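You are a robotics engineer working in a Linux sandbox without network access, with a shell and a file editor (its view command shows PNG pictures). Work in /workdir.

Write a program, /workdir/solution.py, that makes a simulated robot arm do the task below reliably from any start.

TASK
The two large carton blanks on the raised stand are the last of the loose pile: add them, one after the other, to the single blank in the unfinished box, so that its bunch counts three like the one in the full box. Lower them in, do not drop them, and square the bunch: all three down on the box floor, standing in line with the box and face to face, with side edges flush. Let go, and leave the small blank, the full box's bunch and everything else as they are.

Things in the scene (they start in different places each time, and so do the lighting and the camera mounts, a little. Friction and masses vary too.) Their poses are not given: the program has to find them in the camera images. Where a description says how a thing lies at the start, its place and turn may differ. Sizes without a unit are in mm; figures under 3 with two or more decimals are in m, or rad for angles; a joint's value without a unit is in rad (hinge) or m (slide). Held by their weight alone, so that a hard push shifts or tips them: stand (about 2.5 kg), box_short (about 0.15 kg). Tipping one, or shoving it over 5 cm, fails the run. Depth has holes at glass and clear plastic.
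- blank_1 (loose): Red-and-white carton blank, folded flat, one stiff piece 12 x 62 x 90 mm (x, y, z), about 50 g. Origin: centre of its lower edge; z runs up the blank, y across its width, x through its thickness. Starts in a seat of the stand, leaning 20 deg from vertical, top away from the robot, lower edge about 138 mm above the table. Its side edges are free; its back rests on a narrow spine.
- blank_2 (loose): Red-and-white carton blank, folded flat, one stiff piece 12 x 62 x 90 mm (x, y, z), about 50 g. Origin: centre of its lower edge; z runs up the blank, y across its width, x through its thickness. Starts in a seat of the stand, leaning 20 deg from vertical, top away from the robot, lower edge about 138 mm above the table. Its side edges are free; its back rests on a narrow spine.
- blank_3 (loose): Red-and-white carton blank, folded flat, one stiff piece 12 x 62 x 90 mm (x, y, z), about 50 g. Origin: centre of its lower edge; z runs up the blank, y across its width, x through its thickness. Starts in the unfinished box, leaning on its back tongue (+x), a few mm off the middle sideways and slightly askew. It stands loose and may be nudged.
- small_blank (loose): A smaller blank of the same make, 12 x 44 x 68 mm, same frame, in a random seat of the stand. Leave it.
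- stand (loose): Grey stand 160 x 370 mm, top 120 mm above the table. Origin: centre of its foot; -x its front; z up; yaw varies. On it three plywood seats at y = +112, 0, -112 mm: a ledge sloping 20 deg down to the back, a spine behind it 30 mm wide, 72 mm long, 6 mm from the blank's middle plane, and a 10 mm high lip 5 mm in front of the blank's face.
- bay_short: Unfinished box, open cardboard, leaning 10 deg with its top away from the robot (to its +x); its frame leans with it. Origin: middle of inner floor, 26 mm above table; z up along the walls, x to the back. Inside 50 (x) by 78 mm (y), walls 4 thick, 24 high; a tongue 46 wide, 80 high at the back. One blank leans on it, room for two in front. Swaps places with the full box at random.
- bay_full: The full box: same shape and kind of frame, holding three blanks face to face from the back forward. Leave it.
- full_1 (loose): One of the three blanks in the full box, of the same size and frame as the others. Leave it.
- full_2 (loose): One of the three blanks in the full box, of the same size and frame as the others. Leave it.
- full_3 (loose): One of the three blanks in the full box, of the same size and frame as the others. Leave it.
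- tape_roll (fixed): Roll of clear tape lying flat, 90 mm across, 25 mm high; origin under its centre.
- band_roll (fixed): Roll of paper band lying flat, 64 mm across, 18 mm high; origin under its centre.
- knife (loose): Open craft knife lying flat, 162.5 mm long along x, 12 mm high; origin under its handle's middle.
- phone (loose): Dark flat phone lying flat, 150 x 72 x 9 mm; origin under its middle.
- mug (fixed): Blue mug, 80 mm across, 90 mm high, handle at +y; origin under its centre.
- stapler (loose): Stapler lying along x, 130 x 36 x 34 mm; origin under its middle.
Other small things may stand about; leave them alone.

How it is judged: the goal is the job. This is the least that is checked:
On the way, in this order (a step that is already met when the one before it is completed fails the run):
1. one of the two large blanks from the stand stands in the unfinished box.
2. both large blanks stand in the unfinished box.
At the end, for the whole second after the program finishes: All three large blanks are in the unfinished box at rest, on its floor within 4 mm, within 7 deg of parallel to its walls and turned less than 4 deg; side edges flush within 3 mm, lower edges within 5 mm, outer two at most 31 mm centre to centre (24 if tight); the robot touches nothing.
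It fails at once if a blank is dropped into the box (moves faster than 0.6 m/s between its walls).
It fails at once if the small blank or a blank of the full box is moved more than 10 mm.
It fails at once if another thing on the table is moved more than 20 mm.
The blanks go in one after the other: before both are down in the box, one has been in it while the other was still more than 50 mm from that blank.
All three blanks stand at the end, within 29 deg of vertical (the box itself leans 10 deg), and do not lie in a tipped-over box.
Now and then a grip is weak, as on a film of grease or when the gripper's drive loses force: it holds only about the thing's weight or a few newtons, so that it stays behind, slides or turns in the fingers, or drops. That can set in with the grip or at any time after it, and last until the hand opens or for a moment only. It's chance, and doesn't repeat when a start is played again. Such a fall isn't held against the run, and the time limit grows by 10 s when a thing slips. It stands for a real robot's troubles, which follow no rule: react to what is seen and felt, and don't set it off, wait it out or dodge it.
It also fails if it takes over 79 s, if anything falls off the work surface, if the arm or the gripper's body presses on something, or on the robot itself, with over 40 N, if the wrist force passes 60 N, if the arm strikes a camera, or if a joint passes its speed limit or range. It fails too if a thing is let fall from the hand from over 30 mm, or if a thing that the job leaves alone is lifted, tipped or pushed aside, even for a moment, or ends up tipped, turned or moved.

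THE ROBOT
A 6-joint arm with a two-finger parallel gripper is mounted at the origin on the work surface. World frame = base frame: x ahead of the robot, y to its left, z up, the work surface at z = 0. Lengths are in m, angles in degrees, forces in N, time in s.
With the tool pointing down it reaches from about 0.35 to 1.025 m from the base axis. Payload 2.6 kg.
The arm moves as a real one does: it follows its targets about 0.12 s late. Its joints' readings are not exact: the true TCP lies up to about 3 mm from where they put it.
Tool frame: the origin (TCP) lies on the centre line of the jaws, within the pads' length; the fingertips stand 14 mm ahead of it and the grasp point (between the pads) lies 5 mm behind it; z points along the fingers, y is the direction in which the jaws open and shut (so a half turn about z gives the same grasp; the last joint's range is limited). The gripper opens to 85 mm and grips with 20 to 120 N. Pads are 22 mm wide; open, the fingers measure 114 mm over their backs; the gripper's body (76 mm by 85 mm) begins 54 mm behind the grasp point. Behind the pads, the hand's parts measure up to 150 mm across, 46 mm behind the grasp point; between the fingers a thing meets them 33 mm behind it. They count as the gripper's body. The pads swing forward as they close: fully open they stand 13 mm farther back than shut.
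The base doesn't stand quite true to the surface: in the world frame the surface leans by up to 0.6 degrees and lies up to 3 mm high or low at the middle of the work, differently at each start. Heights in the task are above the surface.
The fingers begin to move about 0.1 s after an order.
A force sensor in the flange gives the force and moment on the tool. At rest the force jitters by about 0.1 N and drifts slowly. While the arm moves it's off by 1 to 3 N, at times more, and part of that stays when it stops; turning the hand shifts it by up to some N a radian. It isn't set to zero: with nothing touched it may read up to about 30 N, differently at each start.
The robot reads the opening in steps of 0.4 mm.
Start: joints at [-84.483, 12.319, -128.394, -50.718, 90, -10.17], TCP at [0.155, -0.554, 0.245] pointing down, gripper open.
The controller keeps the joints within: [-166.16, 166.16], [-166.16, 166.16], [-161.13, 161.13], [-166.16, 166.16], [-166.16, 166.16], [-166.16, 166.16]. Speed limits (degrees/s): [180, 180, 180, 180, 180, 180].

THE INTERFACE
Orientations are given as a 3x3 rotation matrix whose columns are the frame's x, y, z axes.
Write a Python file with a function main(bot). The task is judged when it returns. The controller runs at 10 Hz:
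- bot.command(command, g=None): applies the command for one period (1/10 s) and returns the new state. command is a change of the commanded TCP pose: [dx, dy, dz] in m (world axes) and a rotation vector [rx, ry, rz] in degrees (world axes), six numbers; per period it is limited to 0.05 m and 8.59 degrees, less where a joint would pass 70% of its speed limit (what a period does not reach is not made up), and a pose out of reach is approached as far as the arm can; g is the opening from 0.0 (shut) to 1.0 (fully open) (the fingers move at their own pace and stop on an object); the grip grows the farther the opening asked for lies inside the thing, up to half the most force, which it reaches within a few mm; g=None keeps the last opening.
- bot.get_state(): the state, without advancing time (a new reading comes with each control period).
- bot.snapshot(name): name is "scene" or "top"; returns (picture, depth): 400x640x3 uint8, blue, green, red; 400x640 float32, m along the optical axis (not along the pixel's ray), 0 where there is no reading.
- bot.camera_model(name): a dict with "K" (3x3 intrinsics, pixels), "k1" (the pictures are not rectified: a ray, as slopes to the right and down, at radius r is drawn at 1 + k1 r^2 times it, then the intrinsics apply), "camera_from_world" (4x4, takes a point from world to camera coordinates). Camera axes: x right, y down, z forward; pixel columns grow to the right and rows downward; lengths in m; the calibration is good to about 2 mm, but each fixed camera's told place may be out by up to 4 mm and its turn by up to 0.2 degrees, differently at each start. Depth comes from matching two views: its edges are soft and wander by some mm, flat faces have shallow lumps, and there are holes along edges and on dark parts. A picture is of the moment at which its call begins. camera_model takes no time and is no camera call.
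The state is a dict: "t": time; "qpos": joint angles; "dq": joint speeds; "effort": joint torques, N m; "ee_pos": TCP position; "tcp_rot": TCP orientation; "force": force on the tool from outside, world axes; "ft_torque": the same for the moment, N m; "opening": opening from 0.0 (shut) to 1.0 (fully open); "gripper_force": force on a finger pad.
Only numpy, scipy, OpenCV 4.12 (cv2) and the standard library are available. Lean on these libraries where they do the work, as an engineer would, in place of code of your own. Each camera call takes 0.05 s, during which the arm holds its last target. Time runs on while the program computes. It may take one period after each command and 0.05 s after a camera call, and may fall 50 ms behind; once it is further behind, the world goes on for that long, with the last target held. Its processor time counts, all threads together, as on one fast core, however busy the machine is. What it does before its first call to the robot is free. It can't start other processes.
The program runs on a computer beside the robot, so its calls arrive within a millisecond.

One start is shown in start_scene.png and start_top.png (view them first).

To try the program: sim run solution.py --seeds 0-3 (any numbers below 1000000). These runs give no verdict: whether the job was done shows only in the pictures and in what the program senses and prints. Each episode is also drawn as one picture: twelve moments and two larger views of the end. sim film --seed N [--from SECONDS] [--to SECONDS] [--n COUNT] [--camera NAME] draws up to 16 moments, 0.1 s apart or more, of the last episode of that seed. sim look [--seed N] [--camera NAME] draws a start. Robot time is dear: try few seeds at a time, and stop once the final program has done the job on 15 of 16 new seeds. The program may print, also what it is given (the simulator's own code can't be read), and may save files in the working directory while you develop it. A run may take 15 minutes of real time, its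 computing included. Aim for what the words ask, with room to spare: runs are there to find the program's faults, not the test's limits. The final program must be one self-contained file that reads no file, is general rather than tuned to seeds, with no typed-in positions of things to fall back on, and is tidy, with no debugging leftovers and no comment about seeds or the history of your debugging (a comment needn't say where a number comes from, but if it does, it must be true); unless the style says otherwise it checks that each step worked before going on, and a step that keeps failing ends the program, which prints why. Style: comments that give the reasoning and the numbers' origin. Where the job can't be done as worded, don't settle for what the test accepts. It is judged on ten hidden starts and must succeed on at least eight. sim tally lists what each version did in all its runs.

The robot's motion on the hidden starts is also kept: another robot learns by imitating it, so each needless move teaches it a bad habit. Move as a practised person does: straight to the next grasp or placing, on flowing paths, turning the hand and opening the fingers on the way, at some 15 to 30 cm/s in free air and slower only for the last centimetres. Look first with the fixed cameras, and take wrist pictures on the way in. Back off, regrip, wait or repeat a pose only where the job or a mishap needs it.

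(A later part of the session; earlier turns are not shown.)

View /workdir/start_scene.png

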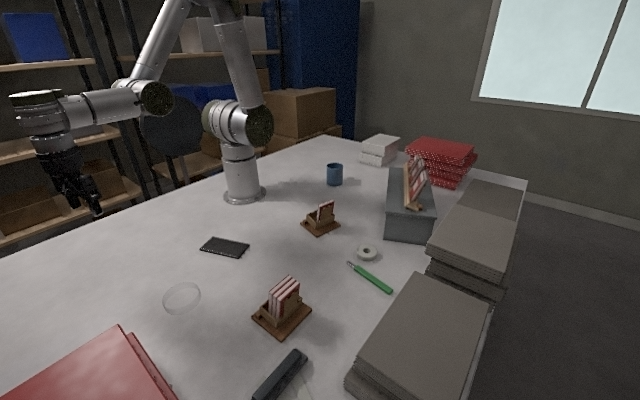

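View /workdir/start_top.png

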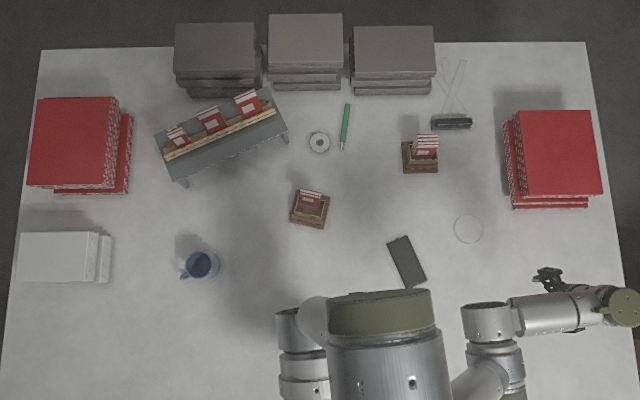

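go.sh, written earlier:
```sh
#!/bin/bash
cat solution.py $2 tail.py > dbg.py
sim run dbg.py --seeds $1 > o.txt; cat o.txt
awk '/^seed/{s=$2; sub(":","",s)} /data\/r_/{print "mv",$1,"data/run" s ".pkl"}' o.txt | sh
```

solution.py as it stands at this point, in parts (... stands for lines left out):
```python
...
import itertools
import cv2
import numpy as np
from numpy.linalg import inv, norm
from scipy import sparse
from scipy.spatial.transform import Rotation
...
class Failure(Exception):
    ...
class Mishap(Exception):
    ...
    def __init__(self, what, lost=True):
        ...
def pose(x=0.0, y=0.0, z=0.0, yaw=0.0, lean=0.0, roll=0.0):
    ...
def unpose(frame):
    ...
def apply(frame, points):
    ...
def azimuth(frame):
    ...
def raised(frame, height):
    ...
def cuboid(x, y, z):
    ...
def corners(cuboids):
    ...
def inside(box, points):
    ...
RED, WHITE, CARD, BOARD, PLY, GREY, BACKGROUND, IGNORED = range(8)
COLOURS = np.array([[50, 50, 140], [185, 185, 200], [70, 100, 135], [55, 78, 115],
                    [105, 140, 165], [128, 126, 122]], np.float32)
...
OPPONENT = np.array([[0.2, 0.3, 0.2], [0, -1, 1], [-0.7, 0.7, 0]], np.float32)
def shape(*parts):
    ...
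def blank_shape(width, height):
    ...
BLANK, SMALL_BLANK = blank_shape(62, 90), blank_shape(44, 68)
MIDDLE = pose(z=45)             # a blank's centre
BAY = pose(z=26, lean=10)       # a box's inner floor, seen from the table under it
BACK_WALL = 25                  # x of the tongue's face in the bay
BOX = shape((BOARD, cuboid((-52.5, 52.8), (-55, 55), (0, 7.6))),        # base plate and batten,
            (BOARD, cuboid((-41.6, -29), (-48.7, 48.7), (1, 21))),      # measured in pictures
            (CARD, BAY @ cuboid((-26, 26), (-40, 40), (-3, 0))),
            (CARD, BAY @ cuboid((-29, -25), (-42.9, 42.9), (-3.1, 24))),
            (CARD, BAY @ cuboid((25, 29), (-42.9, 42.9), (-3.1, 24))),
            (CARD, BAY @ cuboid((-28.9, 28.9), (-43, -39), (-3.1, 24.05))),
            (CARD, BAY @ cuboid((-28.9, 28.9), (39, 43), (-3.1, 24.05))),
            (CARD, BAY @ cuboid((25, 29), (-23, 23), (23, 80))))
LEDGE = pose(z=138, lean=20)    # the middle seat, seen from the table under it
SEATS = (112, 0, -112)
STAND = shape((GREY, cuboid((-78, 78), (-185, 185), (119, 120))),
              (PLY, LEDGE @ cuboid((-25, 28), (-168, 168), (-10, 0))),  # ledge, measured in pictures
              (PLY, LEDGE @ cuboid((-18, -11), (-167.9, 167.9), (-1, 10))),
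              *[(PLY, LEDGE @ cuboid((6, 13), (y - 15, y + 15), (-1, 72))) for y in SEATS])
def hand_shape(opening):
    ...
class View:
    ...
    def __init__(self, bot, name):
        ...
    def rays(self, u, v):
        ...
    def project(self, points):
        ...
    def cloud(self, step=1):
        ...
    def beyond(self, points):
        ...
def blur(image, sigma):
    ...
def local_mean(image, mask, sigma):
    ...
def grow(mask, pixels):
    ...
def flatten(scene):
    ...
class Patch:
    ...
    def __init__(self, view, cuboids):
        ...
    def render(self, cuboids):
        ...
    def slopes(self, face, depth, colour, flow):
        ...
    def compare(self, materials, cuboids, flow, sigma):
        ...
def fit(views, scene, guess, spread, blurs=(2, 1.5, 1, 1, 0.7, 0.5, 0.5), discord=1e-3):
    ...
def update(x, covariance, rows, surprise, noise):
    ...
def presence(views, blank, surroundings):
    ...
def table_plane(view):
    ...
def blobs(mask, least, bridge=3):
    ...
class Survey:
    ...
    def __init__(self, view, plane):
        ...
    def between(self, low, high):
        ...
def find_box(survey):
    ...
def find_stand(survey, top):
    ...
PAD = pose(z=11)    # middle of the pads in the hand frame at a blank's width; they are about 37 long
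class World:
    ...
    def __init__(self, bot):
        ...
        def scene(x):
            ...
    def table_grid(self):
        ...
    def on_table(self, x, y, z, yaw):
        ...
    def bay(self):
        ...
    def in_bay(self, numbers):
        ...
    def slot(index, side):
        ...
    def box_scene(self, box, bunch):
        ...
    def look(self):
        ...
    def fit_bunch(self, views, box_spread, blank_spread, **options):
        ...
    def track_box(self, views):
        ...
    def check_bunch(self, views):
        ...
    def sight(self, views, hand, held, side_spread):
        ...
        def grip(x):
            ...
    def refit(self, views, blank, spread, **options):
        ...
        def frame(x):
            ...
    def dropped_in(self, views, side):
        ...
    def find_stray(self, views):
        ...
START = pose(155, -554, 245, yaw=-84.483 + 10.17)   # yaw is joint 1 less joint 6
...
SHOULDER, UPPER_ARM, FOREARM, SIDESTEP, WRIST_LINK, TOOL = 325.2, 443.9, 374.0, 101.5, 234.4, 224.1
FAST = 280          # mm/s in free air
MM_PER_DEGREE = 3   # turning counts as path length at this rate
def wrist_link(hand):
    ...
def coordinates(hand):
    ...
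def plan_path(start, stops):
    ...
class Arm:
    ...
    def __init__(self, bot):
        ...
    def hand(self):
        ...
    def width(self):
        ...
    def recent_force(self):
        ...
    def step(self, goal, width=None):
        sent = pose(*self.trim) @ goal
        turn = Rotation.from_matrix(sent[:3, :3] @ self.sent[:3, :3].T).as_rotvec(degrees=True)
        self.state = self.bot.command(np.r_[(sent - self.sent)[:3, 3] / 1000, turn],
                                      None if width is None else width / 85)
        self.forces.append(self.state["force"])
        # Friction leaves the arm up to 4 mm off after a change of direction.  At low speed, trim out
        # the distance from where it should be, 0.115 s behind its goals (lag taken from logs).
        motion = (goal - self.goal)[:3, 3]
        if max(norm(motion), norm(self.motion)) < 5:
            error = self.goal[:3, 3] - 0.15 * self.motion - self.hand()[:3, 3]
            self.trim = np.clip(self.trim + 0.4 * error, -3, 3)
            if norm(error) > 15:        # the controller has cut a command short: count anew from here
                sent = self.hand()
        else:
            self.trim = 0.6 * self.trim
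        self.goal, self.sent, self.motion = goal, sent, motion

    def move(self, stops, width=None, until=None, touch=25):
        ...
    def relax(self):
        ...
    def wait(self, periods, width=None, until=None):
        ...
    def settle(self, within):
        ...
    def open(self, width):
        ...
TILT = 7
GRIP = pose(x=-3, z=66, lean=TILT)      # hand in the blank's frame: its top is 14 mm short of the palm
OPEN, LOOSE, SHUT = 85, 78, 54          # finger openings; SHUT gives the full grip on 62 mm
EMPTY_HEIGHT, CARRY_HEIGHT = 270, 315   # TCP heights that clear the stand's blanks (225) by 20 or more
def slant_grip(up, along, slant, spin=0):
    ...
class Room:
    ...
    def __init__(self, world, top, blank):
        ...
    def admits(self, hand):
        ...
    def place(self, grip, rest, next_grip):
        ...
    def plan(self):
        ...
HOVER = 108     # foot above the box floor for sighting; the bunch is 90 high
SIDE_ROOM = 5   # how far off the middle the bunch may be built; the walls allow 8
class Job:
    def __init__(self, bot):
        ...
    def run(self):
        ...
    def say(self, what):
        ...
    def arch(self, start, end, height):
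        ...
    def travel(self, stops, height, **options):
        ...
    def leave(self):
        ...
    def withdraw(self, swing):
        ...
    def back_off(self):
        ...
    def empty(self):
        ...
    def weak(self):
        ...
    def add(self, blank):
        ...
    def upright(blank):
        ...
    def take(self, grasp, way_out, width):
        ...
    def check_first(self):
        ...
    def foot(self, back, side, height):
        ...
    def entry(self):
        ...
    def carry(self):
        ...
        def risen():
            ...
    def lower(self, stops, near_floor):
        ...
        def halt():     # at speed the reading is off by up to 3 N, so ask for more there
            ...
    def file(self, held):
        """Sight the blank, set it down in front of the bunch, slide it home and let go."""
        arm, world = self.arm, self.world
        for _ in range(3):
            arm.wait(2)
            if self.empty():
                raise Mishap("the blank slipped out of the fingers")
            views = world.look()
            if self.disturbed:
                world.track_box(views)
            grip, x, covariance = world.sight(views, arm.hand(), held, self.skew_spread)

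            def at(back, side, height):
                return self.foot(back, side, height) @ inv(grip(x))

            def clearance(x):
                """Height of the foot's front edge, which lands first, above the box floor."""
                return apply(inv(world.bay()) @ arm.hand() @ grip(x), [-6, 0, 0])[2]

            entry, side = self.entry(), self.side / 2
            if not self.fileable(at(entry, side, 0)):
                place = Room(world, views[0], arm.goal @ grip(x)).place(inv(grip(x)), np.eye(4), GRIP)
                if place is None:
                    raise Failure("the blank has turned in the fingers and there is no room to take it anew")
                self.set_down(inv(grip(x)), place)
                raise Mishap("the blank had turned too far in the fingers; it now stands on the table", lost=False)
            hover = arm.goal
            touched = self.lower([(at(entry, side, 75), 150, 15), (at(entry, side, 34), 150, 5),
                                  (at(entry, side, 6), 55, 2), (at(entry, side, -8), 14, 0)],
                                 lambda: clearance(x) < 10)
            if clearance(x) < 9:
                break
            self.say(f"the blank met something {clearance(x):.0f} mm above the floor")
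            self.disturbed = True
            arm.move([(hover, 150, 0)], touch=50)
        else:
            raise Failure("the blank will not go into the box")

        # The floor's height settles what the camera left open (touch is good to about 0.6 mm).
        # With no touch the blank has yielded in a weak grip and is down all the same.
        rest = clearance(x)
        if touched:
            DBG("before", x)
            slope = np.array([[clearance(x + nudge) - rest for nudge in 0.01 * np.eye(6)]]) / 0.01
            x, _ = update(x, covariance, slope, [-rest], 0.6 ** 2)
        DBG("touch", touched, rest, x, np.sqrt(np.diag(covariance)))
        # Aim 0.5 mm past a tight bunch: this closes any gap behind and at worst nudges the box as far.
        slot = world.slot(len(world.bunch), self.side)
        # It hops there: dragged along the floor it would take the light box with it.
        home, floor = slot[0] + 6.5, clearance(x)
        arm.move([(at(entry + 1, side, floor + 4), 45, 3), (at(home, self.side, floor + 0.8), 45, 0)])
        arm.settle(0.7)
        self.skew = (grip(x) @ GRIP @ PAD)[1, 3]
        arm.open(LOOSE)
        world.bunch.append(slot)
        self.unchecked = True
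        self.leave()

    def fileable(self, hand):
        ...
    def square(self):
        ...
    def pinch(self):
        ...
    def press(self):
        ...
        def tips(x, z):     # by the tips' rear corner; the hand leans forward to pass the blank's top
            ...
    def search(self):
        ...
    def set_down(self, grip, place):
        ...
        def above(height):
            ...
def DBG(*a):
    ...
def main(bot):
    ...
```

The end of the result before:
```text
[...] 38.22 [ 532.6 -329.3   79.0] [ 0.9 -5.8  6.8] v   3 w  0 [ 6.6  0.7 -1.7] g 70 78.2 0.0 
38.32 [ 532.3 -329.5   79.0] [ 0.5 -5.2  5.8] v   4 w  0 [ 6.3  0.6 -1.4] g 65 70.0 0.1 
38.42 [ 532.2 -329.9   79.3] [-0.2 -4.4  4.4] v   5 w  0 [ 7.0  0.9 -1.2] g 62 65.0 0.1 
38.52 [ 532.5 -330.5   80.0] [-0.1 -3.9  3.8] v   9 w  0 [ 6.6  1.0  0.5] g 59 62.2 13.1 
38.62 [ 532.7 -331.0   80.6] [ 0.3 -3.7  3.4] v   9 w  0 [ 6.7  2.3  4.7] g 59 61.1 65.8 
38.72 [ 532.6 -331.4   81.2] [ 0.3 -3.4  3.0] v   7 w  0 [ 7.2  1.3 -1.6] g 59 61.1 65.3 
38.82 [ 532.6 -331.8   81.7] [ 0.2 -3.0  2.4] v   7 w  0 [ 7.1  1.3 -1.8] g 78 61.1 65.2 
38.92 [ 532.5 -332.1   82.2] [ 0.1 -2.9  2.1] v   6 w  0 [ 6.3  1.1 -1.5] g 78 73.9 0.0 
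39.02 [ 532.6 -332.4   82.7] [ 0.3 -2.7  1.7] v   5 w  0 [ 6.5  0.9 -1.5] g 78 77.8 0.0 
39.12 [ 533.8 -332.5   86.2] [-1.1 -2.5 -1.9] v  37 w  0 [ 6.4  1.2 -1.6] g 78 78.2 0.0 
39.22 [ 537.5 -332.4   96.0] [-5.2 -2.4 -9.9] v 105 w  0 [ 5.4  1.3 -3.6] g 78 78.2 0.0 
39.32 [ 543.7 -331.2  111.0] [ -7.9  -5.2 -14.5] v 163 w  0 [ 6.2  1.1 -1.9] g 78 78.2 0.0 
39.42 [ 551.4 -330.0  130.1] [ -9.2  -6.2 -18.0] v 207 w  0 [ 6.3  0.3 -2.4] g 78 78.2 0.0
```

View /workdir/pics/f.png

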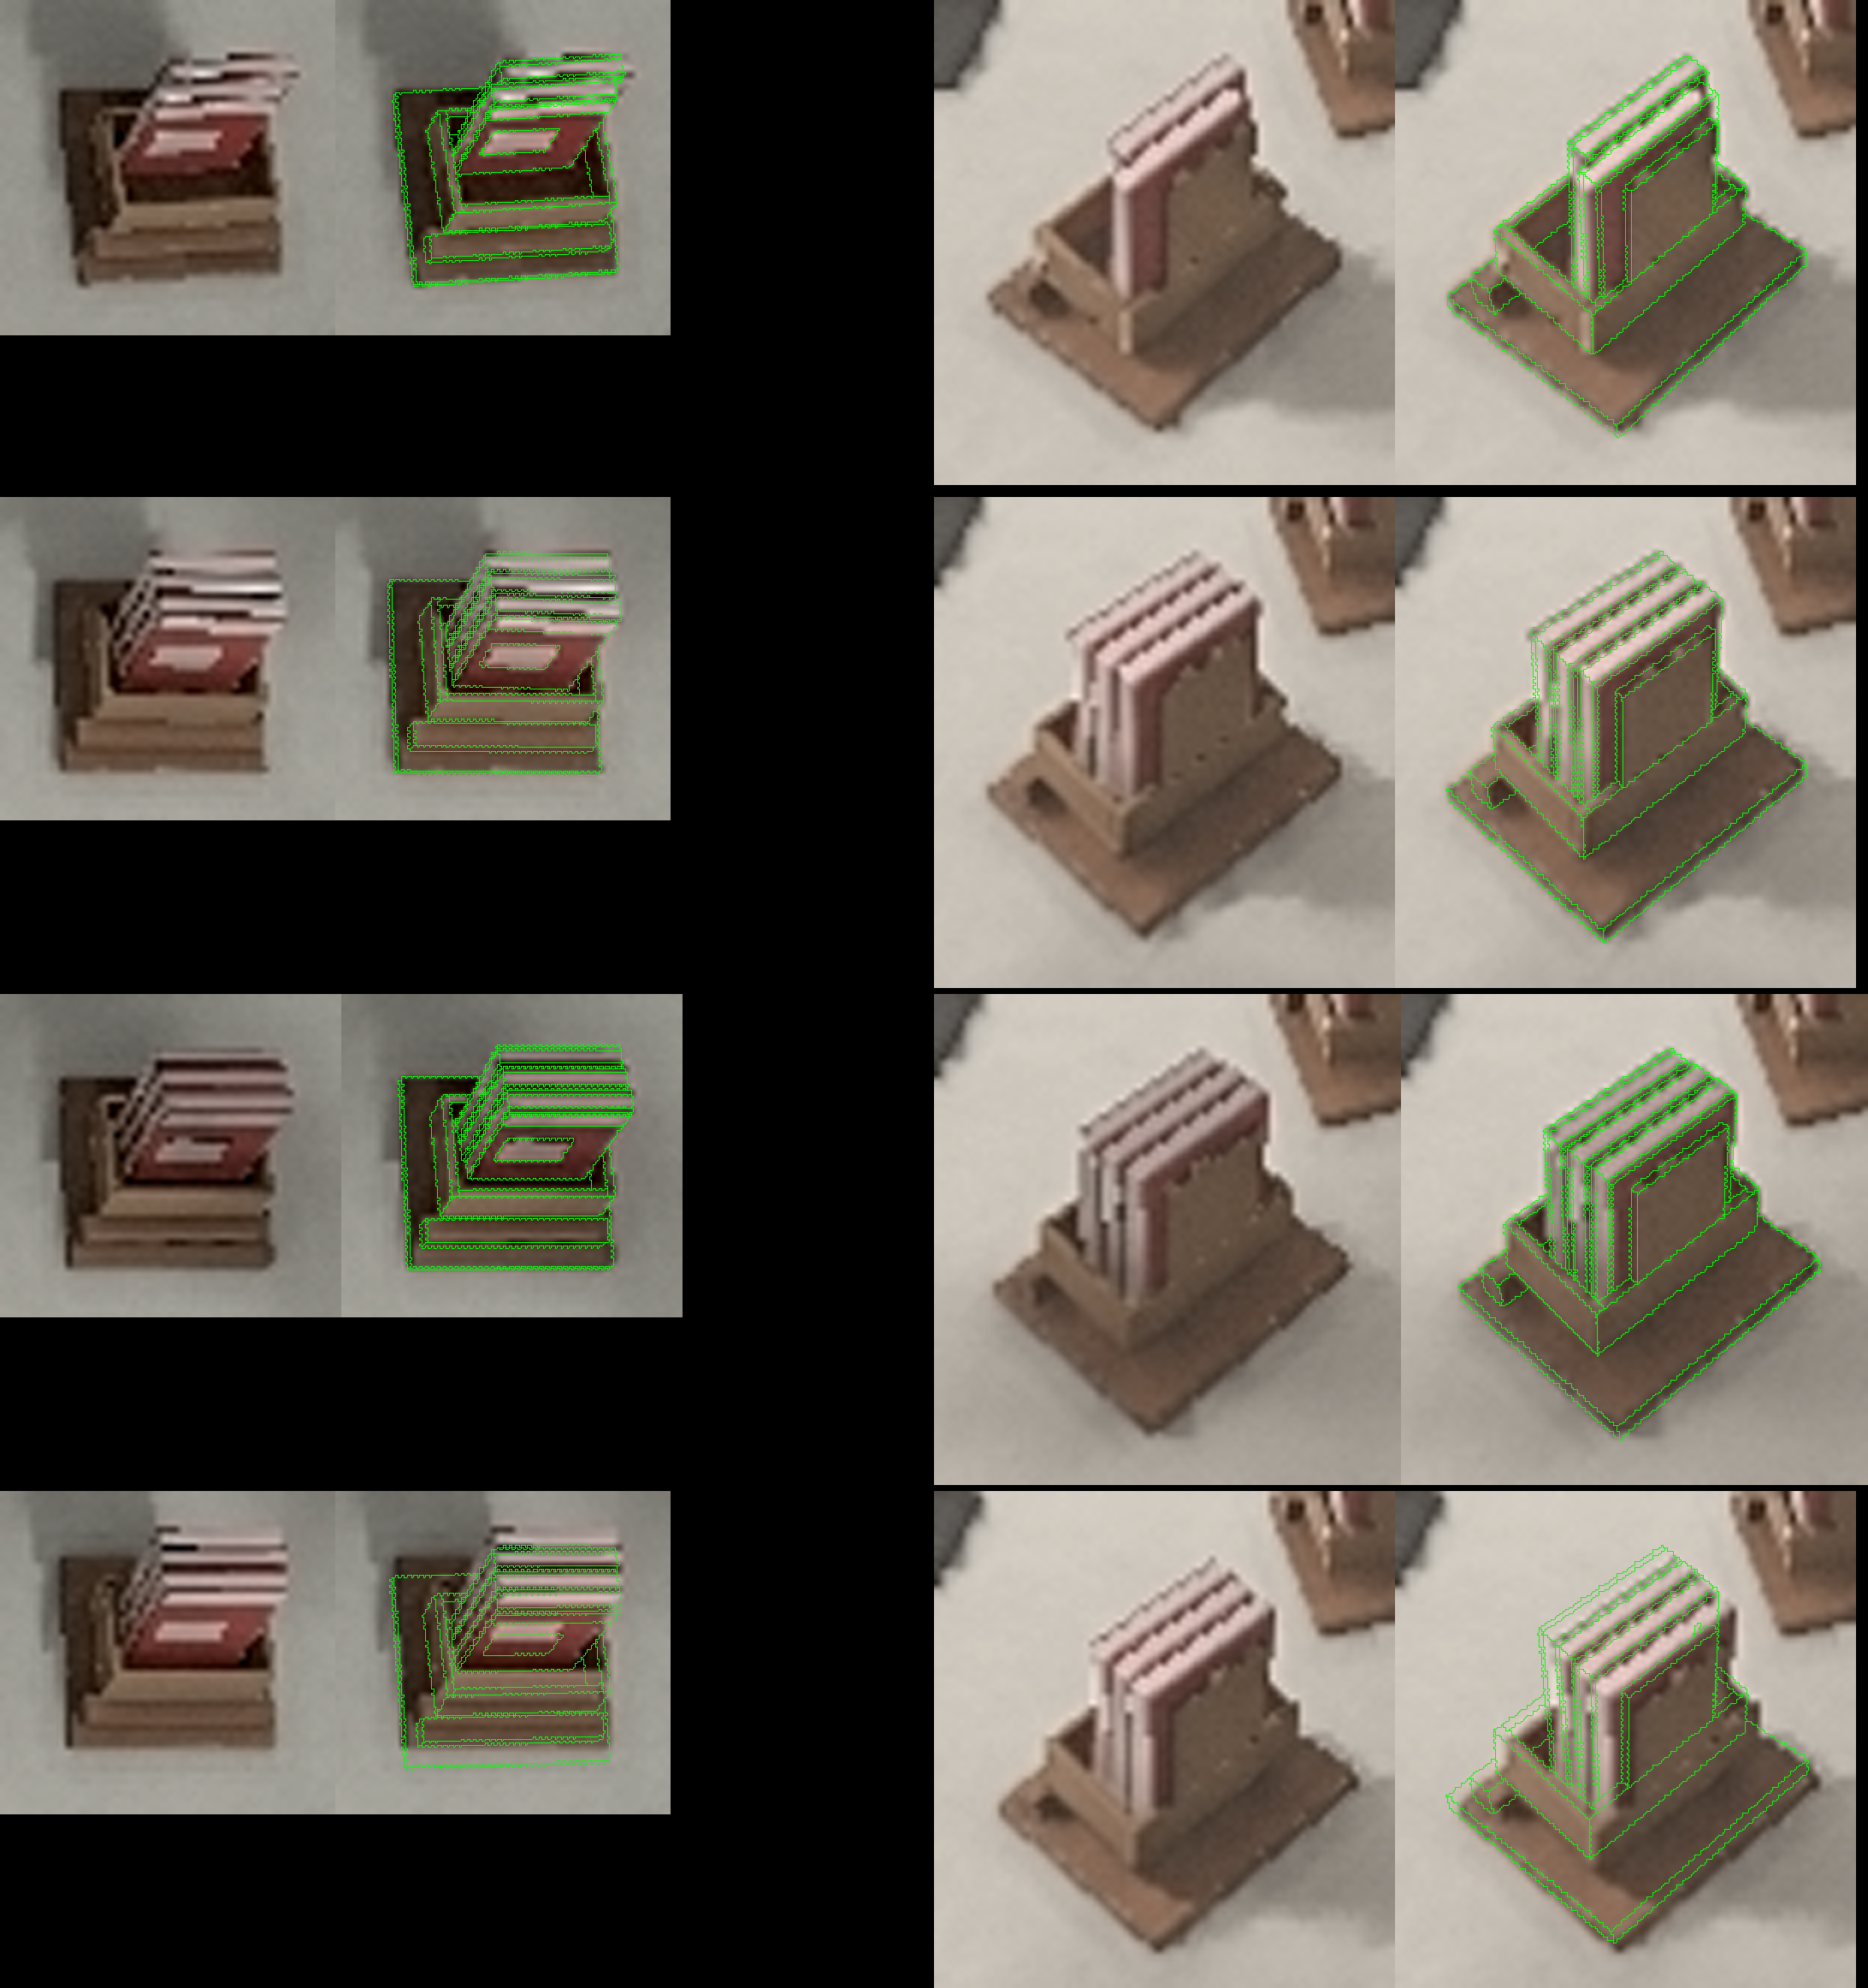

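```bash
cd /workdir; python - <<'E'
s=open('solution.py').read()
def rep(a,b):
    global s
    assert a in s,a
    s=s.replace(a,b)
def between(a,b,new):
    global s
    i=s.index(a); j=s.index(b,i); s=s[:i]+new+s[j:]
between("        # Friction leaves the arm","        self.goal, self.sent, self.motion =",'''        # Friction leaves the arm up to 4 mm off after a change of direction.  At low speed, lean the
        # command against the distance from where it should be, 0.115 s behind its goals (as logged).
        # The trim leaks away, as the arm has an integrator of its own and two would overshoot.
        motion, self.trim = (goal - self.goal)[:3, 3], 0.5 * self.trim
        if max(norm(motion), norm(self.motion)) < 5:
            error = self.goal[:3, 3] - 0.15 * self.motion - self.hand()[:3, 3]
            self.trim += 0.4 * np.clip(error, -4, 4)
            if norm(error) > 15:        # the controller has cut a command short: count anew from here
                sent = self.hand()
''')
between("        # Aim 0.5 mm past a tight","        self.skew = (grip",'''        # Take the weight off first, or the floor's friction drags the light box along.  Then aim
        # 0.3 mm past a tight bunch: this closes any gap behind and at worst nudges the box.
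        slot, floor = world.slot(len(world.bunch), self.side), clearance(x)
        arm.step(pose(z=3) @ arm.goal)
        arm.wait(4, until=lambda: (arm.state["force"] - unloaded)[2] < 2)
        arm.move([(at(slot[0] + 6.3, self.side, floor + 1), 40, 0)])
        DBG("pre-home", (arm.hand() - arm.goal)[:3, 3], arm.state["force"] - unloaded)
        arm.settle(0.9)
        DBG("home", (arm.hand() - arm.goal)[:3, 3], arm.state["force"] - unloaded)
''')
rep("            hover = arm.goal\n","            hover, unloaded = arm.goal, arm.recent_force()\n")
open('solution.py','w').write(s)
E
./go.sh 12-17 fmt.py | grep -v "drawn\|data/r"
```

```text
seed 12: ran (25.45 s, 0.85 s of it while the program computed)
  peaks (forces smoothed over 0.04 s; joint_speed as a share of its limit): {'wrist_N': 10.9, 'joint_speed': 0.29}
  printed:
    start [[19.   3.  45.1 -0.5 -0.5 -0. ]] [ 601.  -191.4   -1.6    2.1]
    before [-0.4  0.2 -0.4  0.6  0.3 -0.1]
    touch True 4.7 [-1.8  3.2 -4.7  0.4  0.7  0.2] [1.1 1.7 2.1 0.4 0.7 0.6]
    pre-home [-3.6  0.2  3.1] [-0.7  0.7 -0.6]
    home [ 0.6  0.3 -0.4] [-0.5  0.4 -0.1]
    first [[19.5  3.4 45.3  0.3 -0.5 -0. ]
     [ 7.2  2.  45.9 -0.1  0.   0. ]] 3.0 [ 603.5 -191.6   -1.6    1.8]
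    before [-1.1 -0.4 -2.4  0.6  0.5 -0.3]
    touch True 2.8 [-1.6  0.7 -4.7  0.6  1.   0.2] [0.7 0.9 1.4 0.3 0.6 0.6]
    pre-home [-1.  -0.8  4.6] [-0.5  0.7  1. ]
    home [ 0.7  0.3 -0.3] [0.1 0.  0.3]
    final [[19.1  1.5 45.2  0.4 -0.5 -0.2]
     [ 7.1  1.4 45.6 -0.1 -0.3 -0. ]
     [-4.9  1.1 45.4 -0.1 -0.5 -0.2]] [ 606.9 -191.5   -1.6    1.5]
    23.8 s: done; outer centres 24.0 mm apart, side edges within 0.3 mm, lower edges within 0.4 mm, turned 0.4 deg, leaning 0.5 deg
seed 13: ran (25.27 s, 0.88 s of it while the program computed)
  peaks (forces smoothed over 0.04 s; joint_speed as a share of its limit): {'wrist_N': 10.92, 'joint_speed': 0.29}
  printed:
    start [[18.4  4.8 45.1 -0.8 -0.2  0. ]] [ 637.3 -188.5    0.1    5.2]
    before [-0.8  1.6  0.6  0.1  0.5  0.2]
    touch True 1.3 [-0.9  2.1 -0.5  0.1  0.6  0.2] [0.9 1.3 1.6 0.5 0.8 0.7]
    pre-home [-0.4 -3.2  6. ] [-1.1 -0.3  1.2]
    home [0.4 0.4 0.6] [-1.1  0.4  0.1]
    first [[18.6  5.1 45.   0.2  0.1  0. ]
     [ 6.5  2.7 45.4 -0.4  0.1  0.1]] 4.8 [ 640.  -187.     0.1    5.3]
    before [0.3 0.7 1.  0.2 0.7 0.2]
    touch True 1.7 [ 0.2  1.1 -0.4  0.2  0.9  0.4] [0.8 0.9 1.4 0.5 0.8 0.6]
    pre-home [-1.  -2.   5.1] [-0.4 -0.6  1.7]
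    home [0.2 0.6 0.1] [-0.5  0.   0.4]
    final [[18.5  2.3 45.   0.3  0.3 -0.2]
     [ 6.6  2.7 45.3 -0.2  0.1  0. ]
     [-5.3  3.1 45.2 -0.2  0.1  0.2]] [ 642.6 -185.6    0.1    5.2]
    23.6 s: done; outer centres 23.7 mm apart, side edges within 0.8 mm, lower edges within 0.3 mm, turned 0.3 deg, leaning 0.3 deg
seed 14: ran (23.88 s, 0.78 s of it while the program computed)
  peaks (forces smoothed over 0.04 s; joint_speed as a share of its limit): {'wrist_N': 9.73, 'joint_speed': 0.34}
  printed:
    start [[19.  -4.  44.9 -0.1  0.3  0. ]] [ 535.6 -152.8    0.6   -3.8]
    before [ 1.4  2.3 -1.9  0.7  1.1  0.4]
    touch True 0.6 [ 1.   2.7 -2.3  0.7  1.1  0.4] [1.3 1.6 1.7 0.5 0.5 0.5]
    pre-home [-0.1  0.2  5.2] [-0.1  0.2  1.4]
    home [-0.   0.2 -0. ] [-0.2 -0.3 -0.7]
    first [[19.2 -4.3 44.8  0.1 -0.  -0.1]
     [ 6.9 -3.5 45.   0.1  0.3  0.2]] -4.0 [ 538.  -153.     0.6   -4.7]
    before [ 2.2  0.4 -4.   0.7  1.8  0.4]
    touch True -1.9 [ 3.2 -0.6 -2.6  0.8  1.9  0.3] [0.8 0.9 1.  0.5 0.5 0.5]
    pre-home [-2.7  0.5  2.3] [-1.1  0.8 -0.6]
    home [ 0.7 -0.5 -0.2] [ 0.   0.5 -0.1]
    final [[19.1 -3.  44.9  0.1  0.1 -0.1]
     [ 7.1 -3.  45.1  0.3 -0.1 -0.1]
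     [-5.  -2.9 44.9  0.4  0.   0.1]] [ 541.3 -153.     0.6   -5. ]
    22.2 s: done; outer centres 24.2 mm apart, side edges within 0.1 mm, lower edges within 0.2 mm, turned 0.4 deg, leaning 0.1 deg
seed 15: ran (1.4 s)
  peaks (forces smoothed over 0.04 s; joint_speed as a share of its limit): {'wrist_N': 0.06, 'joint_speed': 0.0}
  printed:
    Stopped: a seat of the stand is empty
seed 16: ran (26.55 s, 0.75 s of it while the program computed)
  peaks (forces smoothed over 0.04 s; joint_speed as a share of its limit): {'wrist_N': 17.46, 'joint_speed': 0.31}
  printed:
    start [[19.2 -2.1 44.9  0.8  0.   0. ]] [ 405.8 -165.4    0.3   10.2]
    before [-1.  -0.3 -4.3  0.4  0.9  0.5]
    touch True 0.4 [-1.2  0.  -4.6  0.4  0.9  0.5] [1.3 1.8 1.5 0.4 0.5 0.6]
    pre-home [-1.4 -0.8  3.2] [-1.2 -0.1 -0.2]
    home [0.4 0.4 0.5] [-0.8  0.7 -0.5]
    first [[19.4 -1.6 44.9  0.2 -0.3  0. ]
     [ 7.3 -3.5 45.1 -0.1 -0.2 -0.1]] -2.1 [ 408.5 -164.9    0.3    9.8]
    before [ 0.1 -0.  -2.8  0.2  0.7  0.2]
    touch True 1.4 [-0.6  0.7 -3.8  0.1  0.6  0.3] [0.8 0.9 0.9 0.4 0.5 0.5]
    pre-home [-0.7 -0.9  2.8] [-0.2  0.  -0.6]
    home [ 0.4  0.4 -0.4] [ 0.3 -0.2  1.2]
    final [[19.1 -3.1 44.9  0.6 -0.2 -0.2]
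     [ 7.3 -3.3 45.1  0.1 -0.2 -0.3]
     [-4.7 -3.  44.7 -0.1 -0.2 -0.1]] [ 410.9 -163.7    0.3    9.7]
    25.0 s: done; outer centres 23.8 mm apart, side edges within 0.2 mm, lower edges within 0.4 mm, turned 0.6 deg, leaning 0.2 deg
seed 17: ran (29.22 s, 0.82 s of it while the program computed)
  peaks (forces smoothed over 0.04 s; joint_speed as a share of its limit): {'wrist_N': 7.77, 'joint_speed': 0.3}
  printed:
    start [[18.5 -3.7 45.1  0.8 -0.  -0.1]] [ 512.2 -381.9   -2.8  -12.2]
    before [-0.4  2.1 -5.6  0.3  2.1  0.4]
    touch True -2.6 [ 1.5  1.4 -3.4  0.4  2.3  0.5] [1.3 0.5 1.6 0.5 0.3 0.3]
    pre-home [-4.2  2.6  1.5] [ 0.7  1.2 -1. ]
    home [-0.4 -0.2 -0.2] [ 0.5  0.  -0.5]
    first [[18.2 -3.8 42.8  0.3 -0.1 -0.3]
     [ 6.1 -3.1 42.9 -0.1 -0.1  0.3]] -3.7 [ 513.9 -382.    -2.8  -12. ]
    before [-0.6 -0.  -6.2  0.6  2.2  0.4]
    touch True -3.4 [ 1.8 -0.8 -3.4  0.7  2.4  0.3] [1.2 0.4 1.4 0.5 0.3 0.3]
    pre-home [-3.5  1.9  1.3] [-0.9  0.2 -0. ]
    home [ 1.1 -0.1 -0.2] [ 0.1 -0.   0.6]
    final [[17.8 -2.5 42.8  0.4  0.3 -0.4]
     [ 6.  -1.6 42.8 -0.2 -0.1 -0. ]
     [-6.  -1.8 43.1  0.1 -0.2 -0.1]] [ 516.8 -382.2   -2.8  -12.2]
    27.6 s: done; outer centres 23.8 mm apart, side edges within 0.9 mm, lower edges within 0.3 mm, turned 0.4 deg, leaning 0.3 deg
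6 run
```

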